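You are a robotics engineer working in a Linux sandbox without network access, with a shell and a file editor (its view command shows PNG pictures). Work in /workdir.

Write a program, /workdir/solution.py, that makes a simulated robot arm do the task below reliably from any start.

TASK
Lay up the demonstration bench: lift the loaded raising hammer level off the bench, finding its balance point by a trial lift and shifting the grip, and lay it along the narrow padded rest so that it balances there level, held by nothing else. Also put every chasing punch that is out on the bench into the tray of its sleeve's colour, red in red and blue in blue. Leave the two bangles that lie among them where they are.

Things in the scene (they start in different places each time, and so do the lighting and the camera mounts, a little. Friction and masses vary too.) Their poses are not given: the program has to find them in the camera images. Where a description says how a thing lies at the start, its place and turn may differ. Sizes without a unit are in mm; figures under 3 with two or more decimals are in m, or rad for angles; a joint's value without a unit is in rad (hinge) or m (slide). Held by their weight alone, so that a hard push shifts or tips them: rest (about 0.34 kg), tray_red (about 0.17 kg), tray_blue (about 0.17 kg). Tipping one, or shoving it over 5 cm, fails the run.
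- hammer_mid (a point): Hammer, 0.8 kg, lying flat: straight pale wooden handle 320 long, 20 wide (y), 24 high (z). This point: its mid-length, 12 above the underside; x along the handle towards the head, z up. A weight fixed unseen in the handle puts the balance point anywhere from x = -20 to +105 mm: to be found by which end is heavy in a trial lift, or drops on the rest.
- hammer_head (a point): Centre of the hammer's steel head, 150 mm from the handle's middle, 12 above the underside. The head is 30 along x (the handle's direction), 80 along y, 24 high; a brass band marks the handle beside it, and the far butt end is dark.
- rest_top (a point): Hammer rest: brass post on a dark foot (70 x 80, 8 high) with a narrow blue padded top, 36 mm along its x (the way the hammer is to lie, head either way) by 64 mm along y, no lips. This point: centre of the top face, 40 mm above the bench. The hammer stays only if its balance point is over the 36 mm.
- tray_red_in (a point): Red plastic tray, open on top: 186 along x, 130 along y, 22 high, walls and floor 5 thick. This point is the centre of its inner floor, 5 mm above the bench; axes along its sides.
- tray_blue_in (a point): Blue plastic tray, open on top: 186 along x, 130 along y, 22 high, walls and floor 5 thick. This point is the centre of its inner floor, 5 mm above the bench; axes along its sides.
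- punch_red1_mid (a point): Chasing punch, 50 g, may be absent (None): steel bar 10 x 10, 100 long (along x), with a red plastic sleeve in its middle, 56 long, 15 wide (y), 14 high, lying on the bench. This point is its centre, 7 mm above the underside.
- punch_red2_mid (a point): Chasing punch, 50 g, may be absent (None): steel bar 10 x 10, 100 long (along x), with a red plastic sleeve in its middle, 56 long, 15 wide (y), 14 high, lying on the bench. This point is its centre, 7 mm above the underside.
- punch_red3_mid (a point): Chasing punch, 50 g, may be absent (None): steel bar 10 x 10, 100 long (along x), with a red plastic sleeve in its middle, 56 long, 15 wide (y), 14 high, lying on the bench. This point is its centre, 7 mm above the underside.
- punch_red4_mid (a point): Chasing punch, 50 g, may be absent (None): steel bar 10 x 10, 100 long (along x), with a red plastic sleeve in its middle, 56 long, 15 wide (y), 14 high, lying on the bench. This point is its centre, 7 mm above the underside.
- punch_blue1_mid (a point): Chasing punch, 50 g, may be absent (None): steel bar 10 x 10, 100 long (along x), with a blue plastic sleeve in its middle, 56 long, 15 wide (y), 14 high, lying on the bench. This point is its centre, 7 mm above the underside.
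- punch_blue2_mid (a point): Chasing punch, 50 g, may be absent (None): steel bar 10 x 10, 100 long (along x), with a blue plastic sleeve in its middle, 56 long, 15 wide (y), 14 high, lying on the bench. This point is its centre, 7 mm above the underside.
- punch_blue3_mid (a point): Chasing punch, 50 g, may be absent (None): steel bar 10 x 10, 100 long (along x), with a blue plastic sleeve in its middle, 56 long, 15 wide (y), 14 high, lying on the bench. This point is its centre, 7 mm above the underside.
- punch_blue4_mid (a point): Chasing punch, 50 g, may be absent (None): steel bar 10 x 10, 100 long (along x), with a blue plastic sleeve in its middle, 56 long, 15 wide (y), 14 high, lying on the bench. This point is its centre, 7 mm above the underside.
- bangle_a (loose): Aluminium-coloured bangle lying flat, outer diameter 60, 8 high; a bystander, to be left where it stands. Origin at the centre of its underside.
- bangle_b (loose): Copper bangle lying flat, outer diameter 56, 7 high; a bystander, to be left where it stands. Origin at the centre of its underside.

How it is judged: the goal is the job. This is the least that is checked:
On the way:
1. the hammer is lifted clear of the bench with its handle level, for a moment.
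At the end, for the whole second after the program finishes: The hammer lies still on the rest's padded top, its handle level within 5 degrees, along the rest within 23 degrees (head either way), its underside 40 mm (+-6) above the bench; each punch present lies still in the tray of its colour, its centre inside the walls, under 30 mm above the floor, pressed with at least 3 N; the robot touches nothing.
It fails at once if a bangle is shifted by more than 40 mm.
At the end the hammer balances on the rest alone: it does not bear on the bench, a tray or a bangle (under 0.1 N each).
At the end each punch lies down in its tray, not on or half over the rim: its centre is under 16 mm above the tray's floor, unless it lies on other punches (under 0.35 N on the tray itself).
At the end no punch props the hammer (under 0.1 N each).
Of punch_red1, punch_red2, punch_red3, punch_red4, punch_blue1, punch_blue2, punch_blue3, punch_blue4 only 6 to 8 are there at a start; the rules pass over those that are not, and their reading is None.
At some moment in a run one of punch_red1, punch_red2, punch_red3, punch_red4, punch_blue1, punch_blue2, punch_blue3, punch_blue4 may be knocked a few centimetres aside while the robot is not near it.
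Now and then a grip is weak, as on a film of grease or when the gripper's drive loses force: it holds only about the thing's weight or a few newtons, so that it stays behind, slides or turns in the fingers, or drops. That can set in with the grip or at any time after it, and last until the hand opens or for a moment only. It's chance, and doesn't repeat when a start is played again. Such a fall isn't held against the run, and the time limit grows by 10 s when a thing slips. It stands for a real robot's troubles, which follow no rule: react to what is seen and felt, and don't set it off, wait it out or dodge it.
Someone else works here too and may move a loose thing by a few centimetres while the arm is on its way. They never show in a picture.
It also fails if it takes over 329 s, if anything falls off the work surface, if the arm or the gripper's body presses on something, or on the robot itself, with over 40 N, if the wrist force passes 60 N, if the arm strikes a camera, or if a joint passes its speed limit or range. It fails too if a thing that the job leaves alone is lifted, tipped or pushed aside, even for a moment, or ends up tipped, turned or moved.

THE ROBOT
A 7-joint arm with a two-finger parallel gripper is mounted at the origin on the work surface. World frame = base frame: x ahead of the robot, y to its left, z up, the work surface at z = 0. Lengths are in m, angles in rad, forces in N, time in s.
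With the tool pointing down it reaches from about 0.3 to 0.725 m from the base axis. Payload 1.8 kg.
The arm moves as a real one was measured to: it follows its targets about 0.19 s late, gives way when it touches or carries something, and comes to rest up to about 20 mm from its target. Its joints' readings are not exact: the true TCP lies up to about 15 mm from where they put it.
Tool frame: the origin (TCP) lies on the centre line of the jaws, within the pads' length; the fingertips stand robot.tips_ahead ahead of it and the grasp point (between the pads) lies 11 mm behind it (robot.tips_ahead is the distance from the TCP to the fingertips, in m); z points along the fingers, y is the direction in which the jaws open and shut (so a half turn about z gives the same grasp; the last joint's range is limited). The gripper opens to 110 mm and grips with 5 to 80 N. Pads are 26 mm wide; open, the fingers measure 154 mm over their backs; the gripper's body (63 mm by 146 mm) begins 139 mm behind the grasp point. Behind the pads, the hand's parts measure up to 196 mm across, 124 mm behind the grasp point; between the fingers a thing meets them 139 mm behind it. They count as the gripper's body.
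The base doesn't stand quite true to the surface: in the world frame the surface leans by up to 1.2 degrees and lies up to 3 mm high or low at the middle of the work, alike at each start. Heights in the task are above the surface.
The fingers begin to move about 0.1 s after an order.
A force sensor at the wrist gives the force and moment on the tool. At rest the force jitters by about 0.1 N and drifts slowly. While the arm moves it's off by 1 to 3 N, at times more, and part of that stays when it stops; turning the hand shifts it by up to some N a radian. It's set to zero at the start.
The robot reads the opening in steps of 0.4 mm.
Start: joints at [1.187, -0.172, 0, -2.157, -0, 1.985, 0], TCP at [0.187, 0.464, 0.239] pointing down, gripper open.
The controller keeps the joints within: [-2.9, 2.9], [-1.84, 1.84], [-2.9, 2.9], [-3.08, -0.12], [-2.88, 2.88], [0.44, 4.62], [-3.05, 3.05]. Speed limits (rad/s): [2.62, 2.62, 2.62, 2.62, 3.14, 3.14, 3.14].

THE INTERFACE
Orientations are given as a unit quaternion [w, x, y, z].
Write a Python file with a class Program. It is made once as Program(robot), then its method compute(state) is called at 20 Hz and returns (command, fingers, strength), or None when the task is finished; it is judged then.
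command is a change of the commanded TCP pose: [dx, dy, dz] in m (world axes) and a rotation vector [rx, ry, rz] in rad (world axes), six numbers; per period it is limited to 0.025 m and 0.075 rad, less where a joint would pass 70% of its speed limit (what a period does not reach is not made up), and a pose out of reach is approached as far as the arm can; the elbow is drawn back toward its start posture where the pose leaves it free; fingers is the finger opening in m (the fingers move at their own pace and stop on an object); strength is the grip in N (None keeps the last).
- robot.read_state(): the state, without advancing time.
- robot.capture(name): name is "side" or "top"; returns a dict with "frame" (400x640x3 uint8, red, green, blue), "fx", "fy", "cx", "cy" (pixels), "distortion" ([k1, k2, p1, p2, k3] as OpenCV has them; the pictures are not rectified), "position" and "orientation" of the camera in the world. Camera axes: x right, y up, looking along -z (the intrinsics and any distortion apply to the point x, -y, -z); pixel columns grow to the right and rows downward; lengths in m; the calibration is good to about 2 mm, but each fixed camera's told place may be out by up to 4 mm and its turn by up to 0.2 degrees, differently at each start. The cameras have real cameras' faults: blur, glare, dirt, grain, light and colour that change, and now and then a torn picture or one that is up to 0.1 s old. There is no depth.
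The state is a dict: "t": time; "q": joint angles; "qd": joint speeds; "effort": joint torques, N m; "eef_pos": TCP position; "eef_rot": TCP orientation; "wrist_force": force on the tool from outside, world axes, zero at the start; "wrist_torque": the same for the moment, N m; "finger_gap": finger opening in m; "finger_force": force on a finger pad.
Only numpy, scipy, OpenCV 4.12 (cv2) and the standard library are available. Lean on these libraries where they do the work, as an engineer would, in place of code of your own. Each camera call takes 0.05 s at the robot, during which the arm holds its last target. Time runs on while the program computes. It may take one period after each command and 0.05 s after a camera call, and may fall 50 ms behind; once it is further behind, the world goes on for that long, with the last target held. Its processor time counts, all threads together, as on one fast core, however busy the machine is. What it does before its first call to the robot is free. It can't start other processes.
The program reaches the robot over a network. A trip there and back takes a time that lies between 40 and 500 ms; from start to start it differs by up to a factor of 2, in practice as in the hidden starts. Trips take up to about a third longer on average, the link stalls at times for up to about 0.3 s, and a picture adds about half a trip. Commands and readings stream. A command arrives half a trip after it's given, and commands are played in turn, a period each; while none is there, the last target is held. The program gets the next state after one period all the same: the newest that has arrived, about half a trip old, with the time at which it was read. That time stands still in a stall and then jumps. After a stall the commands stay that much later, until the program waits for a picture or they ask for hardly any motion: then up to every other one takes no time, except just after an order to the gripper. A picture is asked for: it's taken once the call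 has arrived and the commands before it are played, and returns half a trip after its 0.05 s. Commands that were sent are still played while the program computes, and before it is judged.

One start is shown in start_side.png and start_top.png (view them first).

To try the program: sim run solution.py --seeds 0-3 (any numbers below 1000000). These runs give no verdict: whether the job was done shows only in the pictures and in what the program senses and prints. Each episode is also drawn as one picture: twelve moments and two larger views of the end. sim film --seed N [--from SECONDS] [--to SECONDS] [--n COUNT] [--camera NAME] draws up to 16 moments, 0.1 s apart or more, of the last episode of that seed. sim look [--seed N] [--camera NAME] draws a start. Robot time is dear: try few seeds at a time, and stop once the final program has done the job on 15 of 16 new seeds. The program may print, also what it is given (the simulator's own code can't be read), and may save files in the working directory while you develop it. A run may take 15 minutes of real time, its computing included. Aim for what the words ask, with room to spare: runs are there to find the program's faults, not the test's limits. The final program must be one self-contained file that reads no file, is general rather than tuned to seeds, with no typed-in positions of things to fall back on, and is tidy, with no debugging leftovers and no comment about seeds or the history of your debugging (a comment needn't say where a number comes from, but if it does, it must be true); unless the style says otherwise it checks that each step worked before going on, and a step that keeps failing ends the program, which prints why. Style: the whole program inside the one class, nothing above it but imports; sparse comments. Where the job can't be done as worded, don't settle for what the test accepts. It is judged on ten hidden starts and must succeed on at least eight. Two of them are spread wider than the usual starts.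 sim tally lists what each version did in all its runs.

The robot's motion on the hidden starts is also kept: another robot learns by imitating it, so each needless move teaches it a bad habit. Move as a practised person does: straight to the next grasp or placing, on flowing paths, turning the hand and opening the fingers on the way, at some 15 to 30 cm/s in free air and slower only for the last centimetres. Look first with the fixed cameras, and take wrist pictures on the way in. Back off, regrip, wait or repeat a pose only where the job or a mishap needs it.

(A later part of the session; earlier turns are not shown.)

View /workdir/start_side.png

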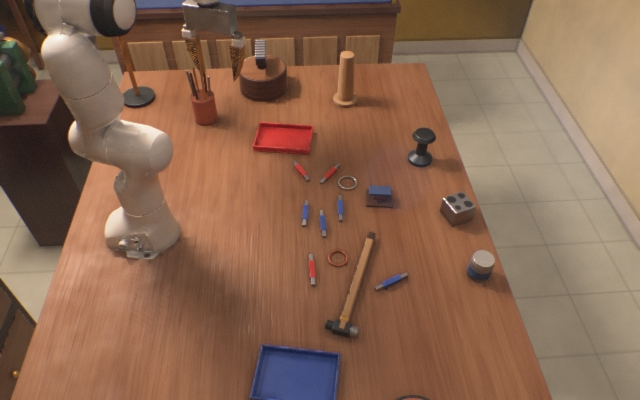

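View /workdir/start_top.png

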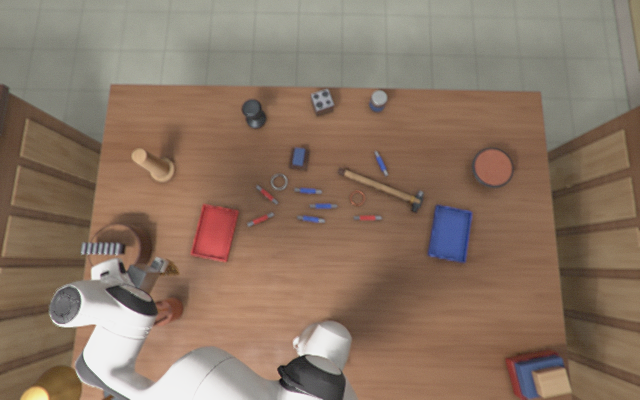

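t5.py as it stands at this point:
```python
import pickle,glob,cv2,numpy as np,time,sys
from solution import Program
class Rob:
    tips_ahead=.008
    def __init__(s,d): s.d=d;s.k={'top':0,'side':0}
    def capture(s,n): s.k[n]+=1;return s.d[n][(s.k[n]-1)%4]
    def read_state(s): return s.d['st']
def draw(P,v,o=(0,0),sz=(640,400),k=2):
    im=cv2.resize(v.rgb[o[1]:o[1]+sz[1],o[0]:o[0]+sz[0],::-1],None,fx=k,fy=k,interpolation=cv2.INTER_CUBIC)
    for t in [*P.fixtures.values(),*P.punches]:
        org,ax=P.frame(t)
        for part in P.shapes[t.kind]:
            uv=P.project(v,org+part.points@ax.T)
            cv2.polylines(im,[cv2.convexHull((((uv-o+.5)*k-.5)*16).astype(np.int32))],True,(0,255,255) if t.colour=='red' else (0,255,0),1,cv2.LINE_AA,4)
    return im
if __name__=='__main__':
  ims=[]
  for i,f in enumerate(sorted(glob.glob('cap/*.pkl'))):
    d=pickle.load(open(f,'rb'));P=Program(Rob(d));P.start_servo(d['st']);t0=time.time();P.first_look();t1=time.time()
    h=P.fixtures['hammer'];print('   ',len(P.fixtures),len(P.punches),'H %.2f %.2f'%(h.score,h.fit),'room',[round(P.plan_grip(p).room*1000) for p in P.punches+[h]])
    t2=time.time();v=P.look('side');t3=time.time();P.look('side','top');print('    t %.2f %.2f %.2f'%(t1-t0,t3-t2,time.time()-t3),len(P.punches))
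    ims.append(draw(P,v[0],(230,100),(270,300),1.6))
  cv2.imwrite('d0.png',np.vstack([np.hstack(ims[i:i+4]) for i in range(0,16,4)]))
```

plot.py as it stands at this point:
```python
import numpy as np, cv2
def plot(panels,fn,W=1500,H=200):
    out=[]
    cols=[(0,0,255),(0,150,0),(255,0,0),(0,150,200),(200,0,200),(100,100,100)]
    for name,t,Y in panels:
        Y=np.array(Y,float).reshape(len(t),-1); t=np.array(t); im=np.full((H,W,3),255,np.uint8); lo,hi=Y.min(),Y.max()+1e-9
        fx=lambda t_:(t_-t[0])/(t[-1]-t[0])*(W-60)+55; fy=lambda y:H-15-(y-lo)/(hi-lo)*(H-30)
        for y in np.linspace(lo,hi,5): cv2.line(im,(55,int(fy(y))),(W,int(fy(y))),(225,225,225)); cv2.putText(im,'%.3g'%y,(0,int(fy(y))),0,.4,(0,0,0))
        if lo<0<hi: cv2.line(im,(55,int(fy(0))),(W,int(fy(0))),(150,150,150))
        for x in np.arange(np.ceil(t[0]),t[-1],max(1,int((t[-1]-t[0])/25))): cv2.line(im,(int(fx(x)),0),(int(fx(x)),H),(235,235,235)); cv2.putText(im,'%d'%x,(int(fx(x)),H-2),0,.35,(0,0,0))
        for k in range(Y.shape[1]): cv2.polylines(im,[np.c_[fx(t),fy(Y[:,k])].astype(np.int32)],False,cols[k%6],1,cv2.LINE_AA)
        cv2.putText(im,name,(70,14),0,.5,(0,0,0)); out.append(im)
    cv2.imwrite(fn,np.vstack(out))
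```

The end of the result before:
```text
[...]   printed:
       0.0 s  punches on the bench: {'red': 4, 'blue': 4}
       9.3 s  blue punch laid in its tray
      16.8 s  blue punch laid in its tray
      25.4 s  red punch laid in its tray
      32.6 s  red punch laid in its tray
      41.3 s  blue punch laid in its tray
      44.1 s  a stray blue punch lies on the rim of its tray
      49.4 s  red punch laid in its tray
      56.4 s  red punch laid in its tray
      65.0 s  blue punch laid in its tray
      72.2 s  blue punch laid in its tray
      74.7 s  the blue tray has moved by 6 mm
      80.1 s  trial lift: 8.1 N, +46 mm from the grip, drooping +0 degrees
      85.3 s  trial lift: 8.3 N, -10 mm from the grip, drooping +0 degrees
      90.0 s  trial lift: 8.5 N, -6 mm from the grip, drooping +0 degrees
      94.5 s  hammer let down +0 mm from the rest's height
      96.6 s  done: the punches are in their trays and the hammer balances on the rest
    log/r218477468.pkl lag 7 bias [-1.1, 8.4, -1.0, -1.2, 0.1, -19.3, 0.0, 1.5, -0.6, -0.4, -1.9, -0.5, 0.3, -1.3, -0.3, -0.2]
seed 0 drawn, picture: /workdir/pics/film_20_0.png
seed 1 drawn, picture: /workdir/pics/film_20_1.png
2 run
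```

```bash
cd /workdir; cat > v1.py <<'E'
import pickle,sys,numpy as np,cv2
from t5 import *; from plot import plot
L,V,K,fin=pickle.load(open(sys.argv[1],'rb'))
a,b=(float(x) for x in sys.argv[2:4])
P=Program(Rob(None));ims=[]
for i,(name,shot,st,bias,mem) in enumerate(V):
    if a<=st['t']<=b:
        j=i+1
        while j<len(V) and V[j][2]['t']-V[j-1][2]['t']<.6 and V[j][0]=='top': j+=1
        P.fixtures,P.punches=(V[j][4] if j<len(V) else fin)[:2];P.camera_shift=mem[2];P.bias=bias
        v=P.make_view(name,shot,st)
        im=draw(P,v,(190,80),(300,320),1.6) if name=='side' else draw(P,v,(170,30),(300,320),1.6)
        cv2.putText(im,'%d: %.1f'%(i,st['t']),(5,20),0,.7,(255,255,255),2);ims.append(im)
ims=ims[:16];ims+=[ims[0]*0]*(-len(ims)%4)
cv2.imwrite('d0.png',np.vstack([np.hstack(ims[i:i+4]) for i in range(0,len(ims),4)]))
L=[l for l in L if a<=l[0]['t']<=b];t=[l[0]['t'] for l in L]
aim=np.array([l[1] for l in L]);tp=np.array([l[2] for l in L]);sp=np.linalg.norm(np.gradient(tp,axis=0),axis=1)*20
plot([('z',t,np.c_[aim[:,2],tp[:,2]].clip(-1,.1)*1000),('xy err',t,np.clip(tp[:,:2]-np.roll(aim,8,0)[:,:2],-.012,.012)*1000),('speed',t,sp.clip(0,.45)),('trim',t,[l[5][:3]*1000 for l in L]),('tilt',t,[l[4][:2,2] for l in L]),('F',t,[l[0]['wrist_force'] for l in L]),('T',t,[l[0]['wrist_torque'] for l in L]),('gap',t,[(min(l[0]['finger_gap'],.06),l[6],l[0]['finger_force']/1500) for l in L])],'p0.png',H=180)
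E
python3 v1.py log/r218498491.pkl 0 72
```

View /workdir/d0.png

View /workdir/pics/film_20_1.png

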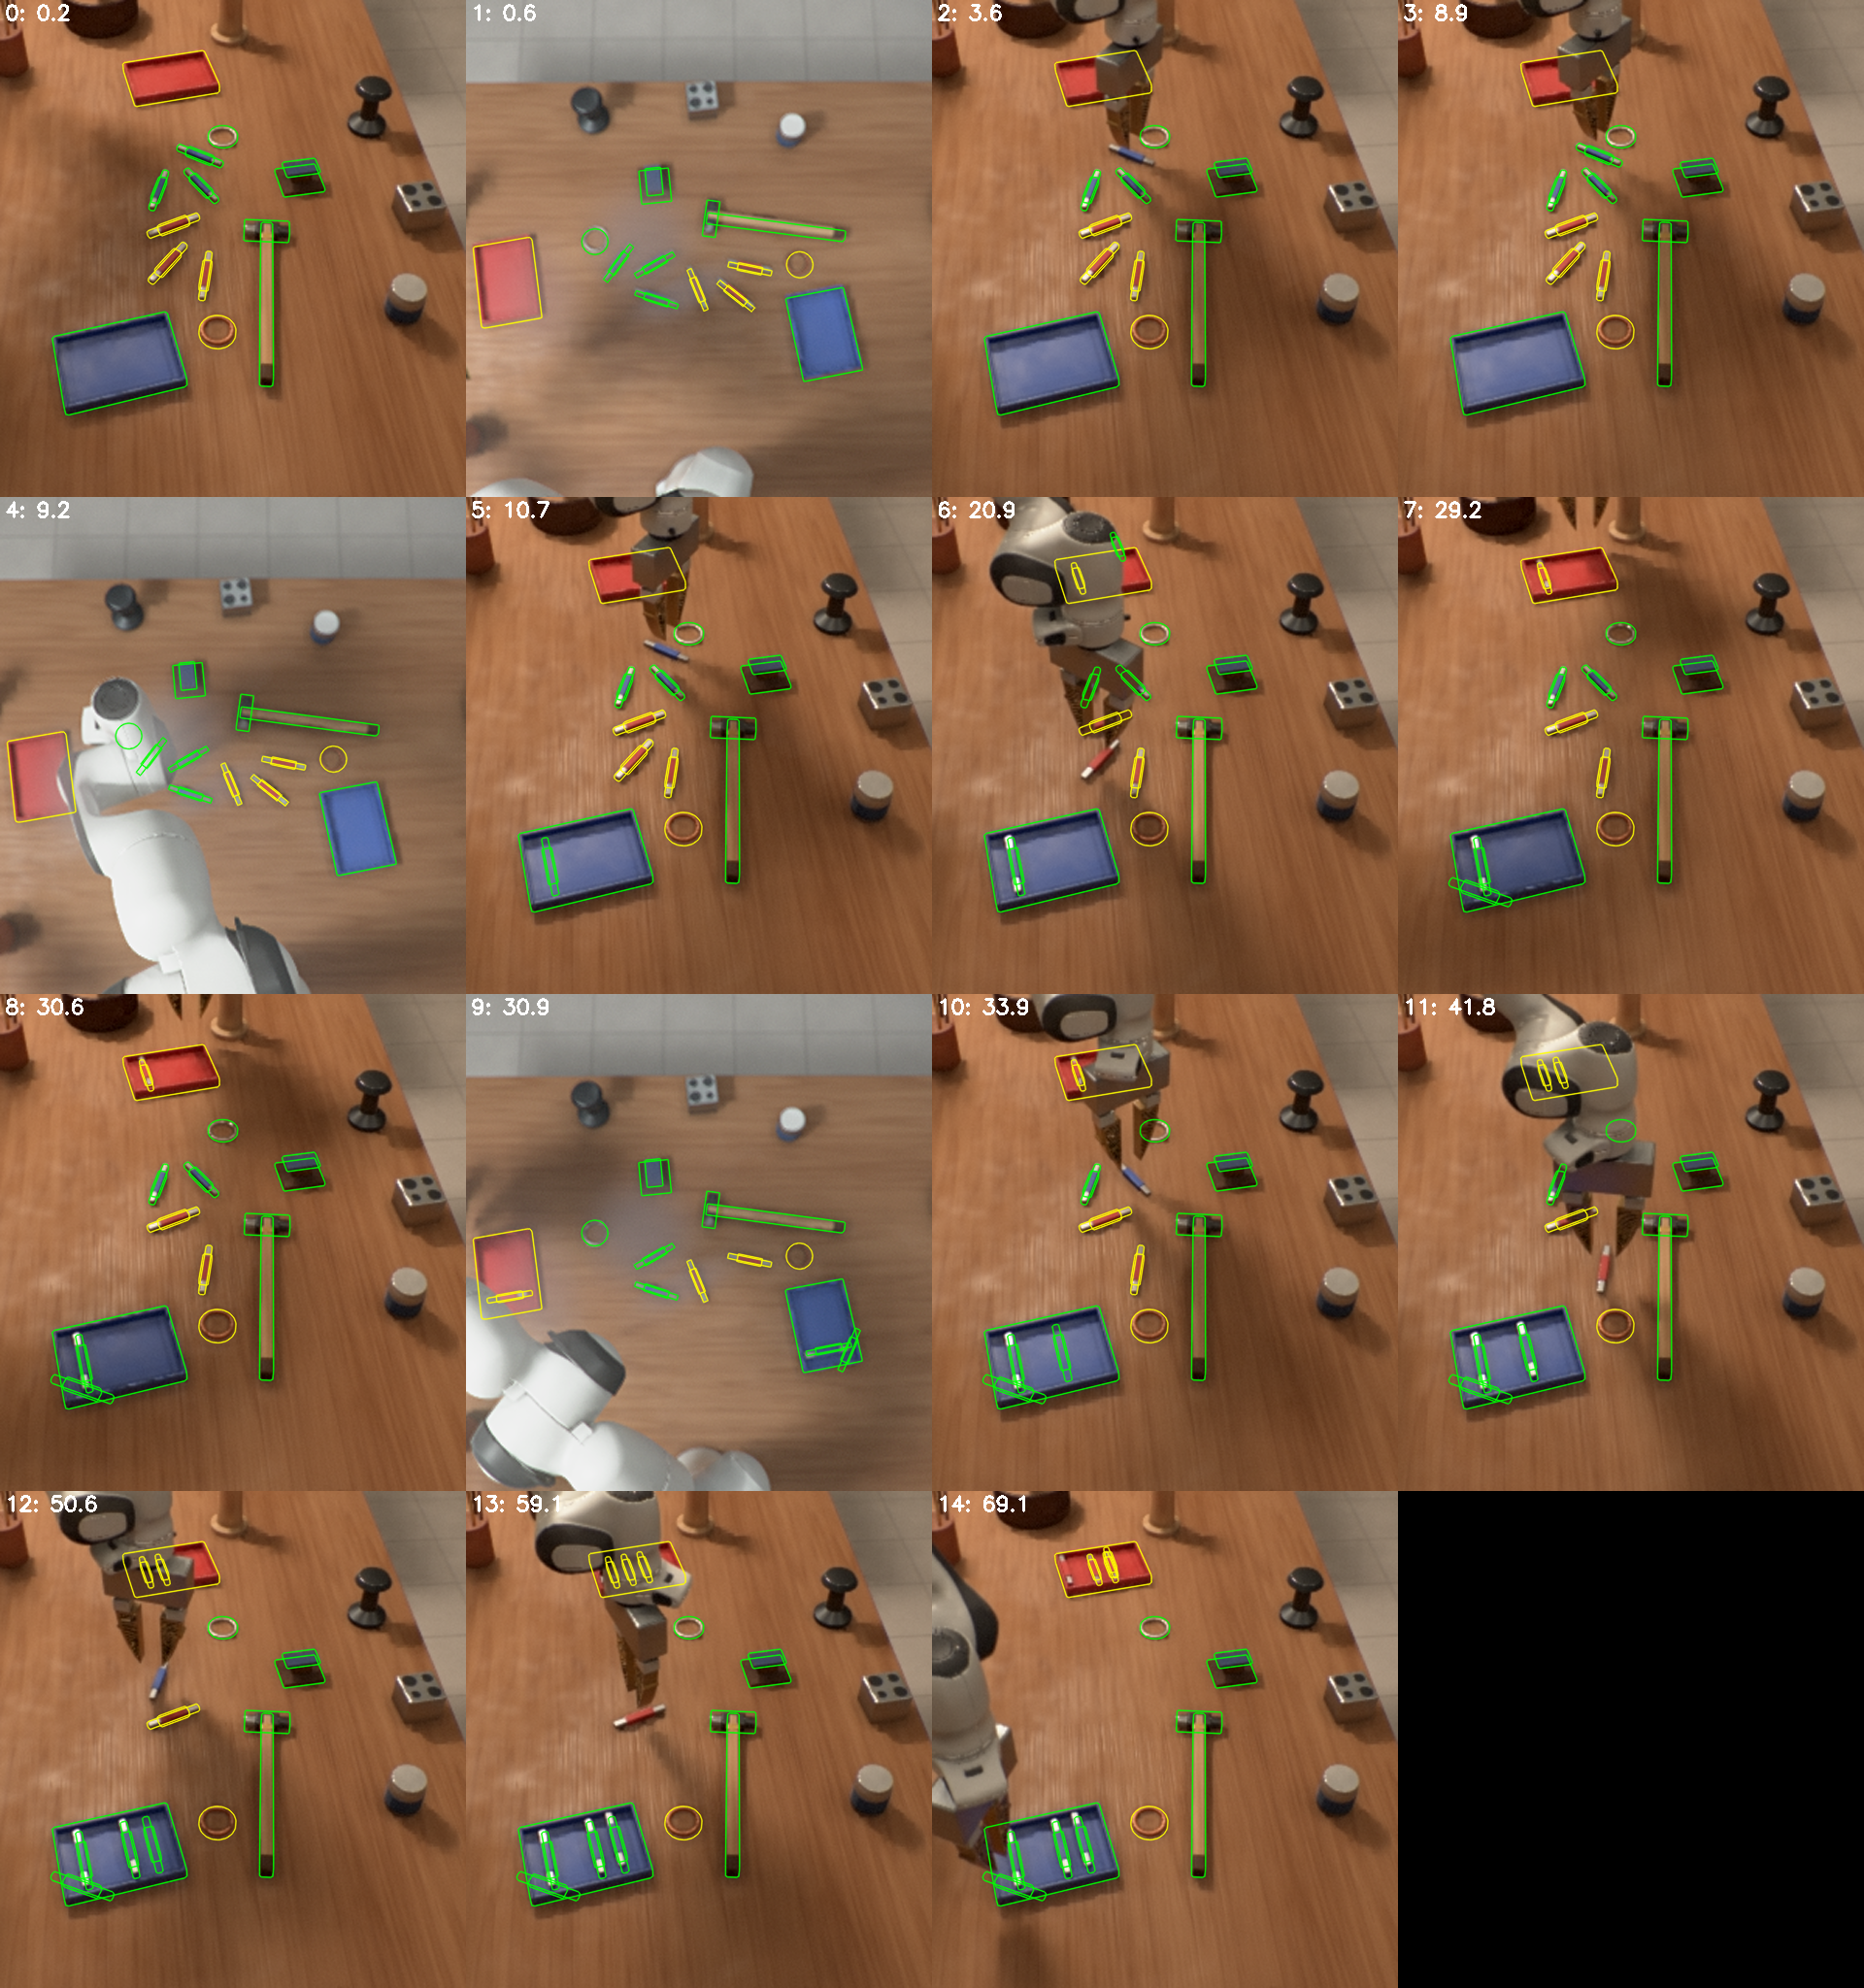

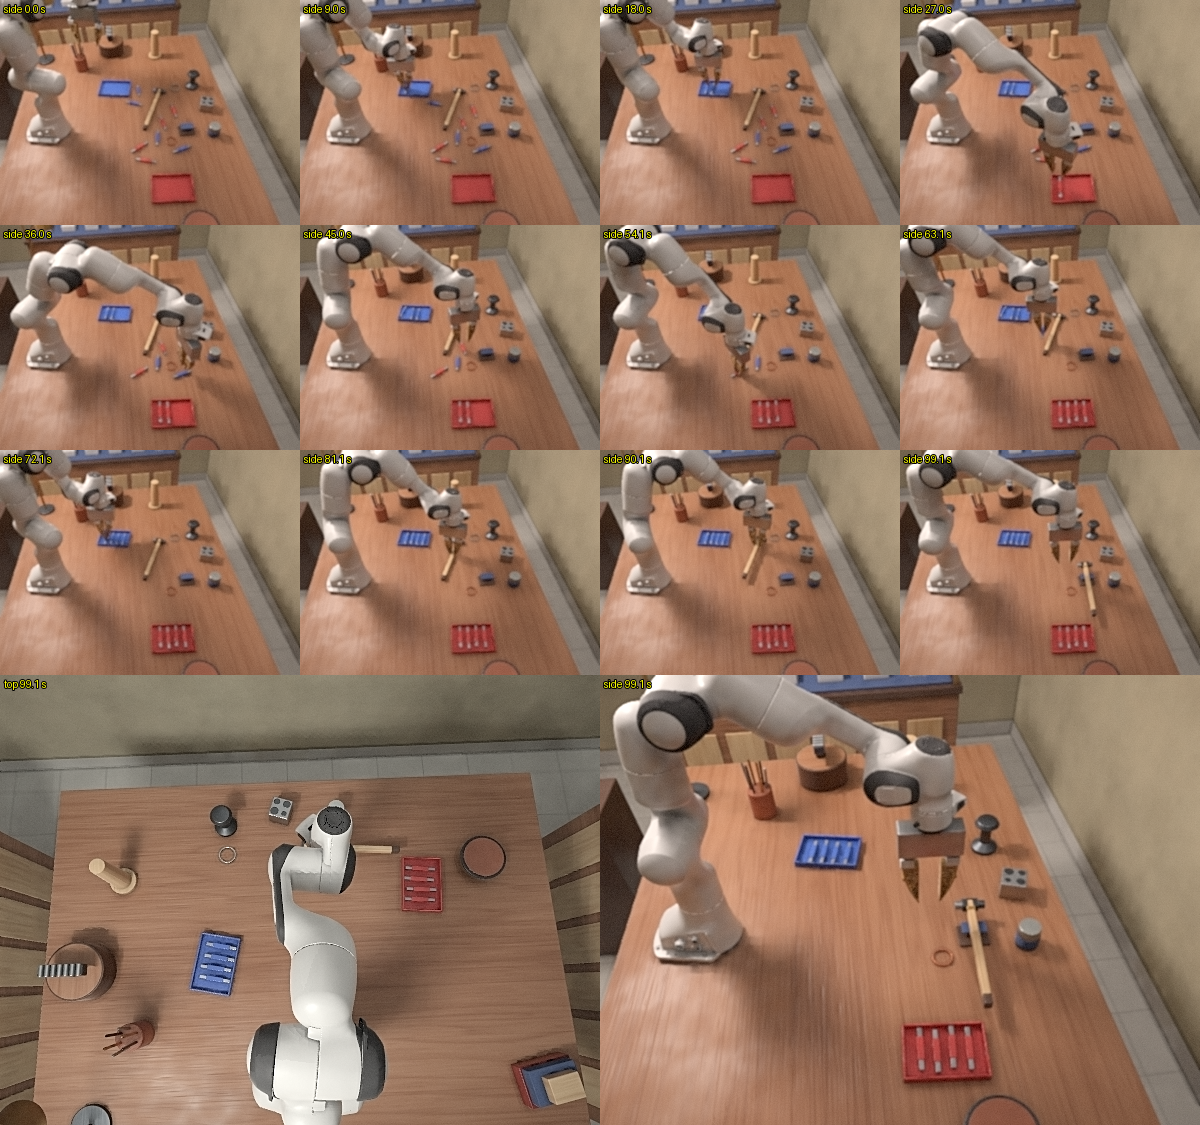

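```bash
cd /workdir; python3 v1.py log/r218477468.pkl 56 100; cat > v2.py <<'E'
import pickle,sys,numpy as np,cv2
from t5 import *
P=Program(Rob(None));ims=[]
for f,idx in(('log/r218498491.pkl',(4,6,11,13,14,16)),('log/r218477468.pkl',(4,5,6,11,12,-1))):
  L,V,K,fin=pickle.load(open(f,'rb'))
  for i in idx:
    name,shot,st,bias,mem=V[i];P.bias=bias;v=P.make_view(name,shot,st);im=v.rgb[...,::-1].copy()
    cv2.drawContours(im,cv2.findContours(v.arm,cv2.RETR_LIST,1)[0],-1,(0,255,0));ims.append(im)
cv2.imwrite('d1.png',np.vstack([np.hstack(ims[i:i+3]) for i in range(0,12,3)]))
E
python3 v2.py
```

View /workdir/p0.png

View /workdir/d1.png

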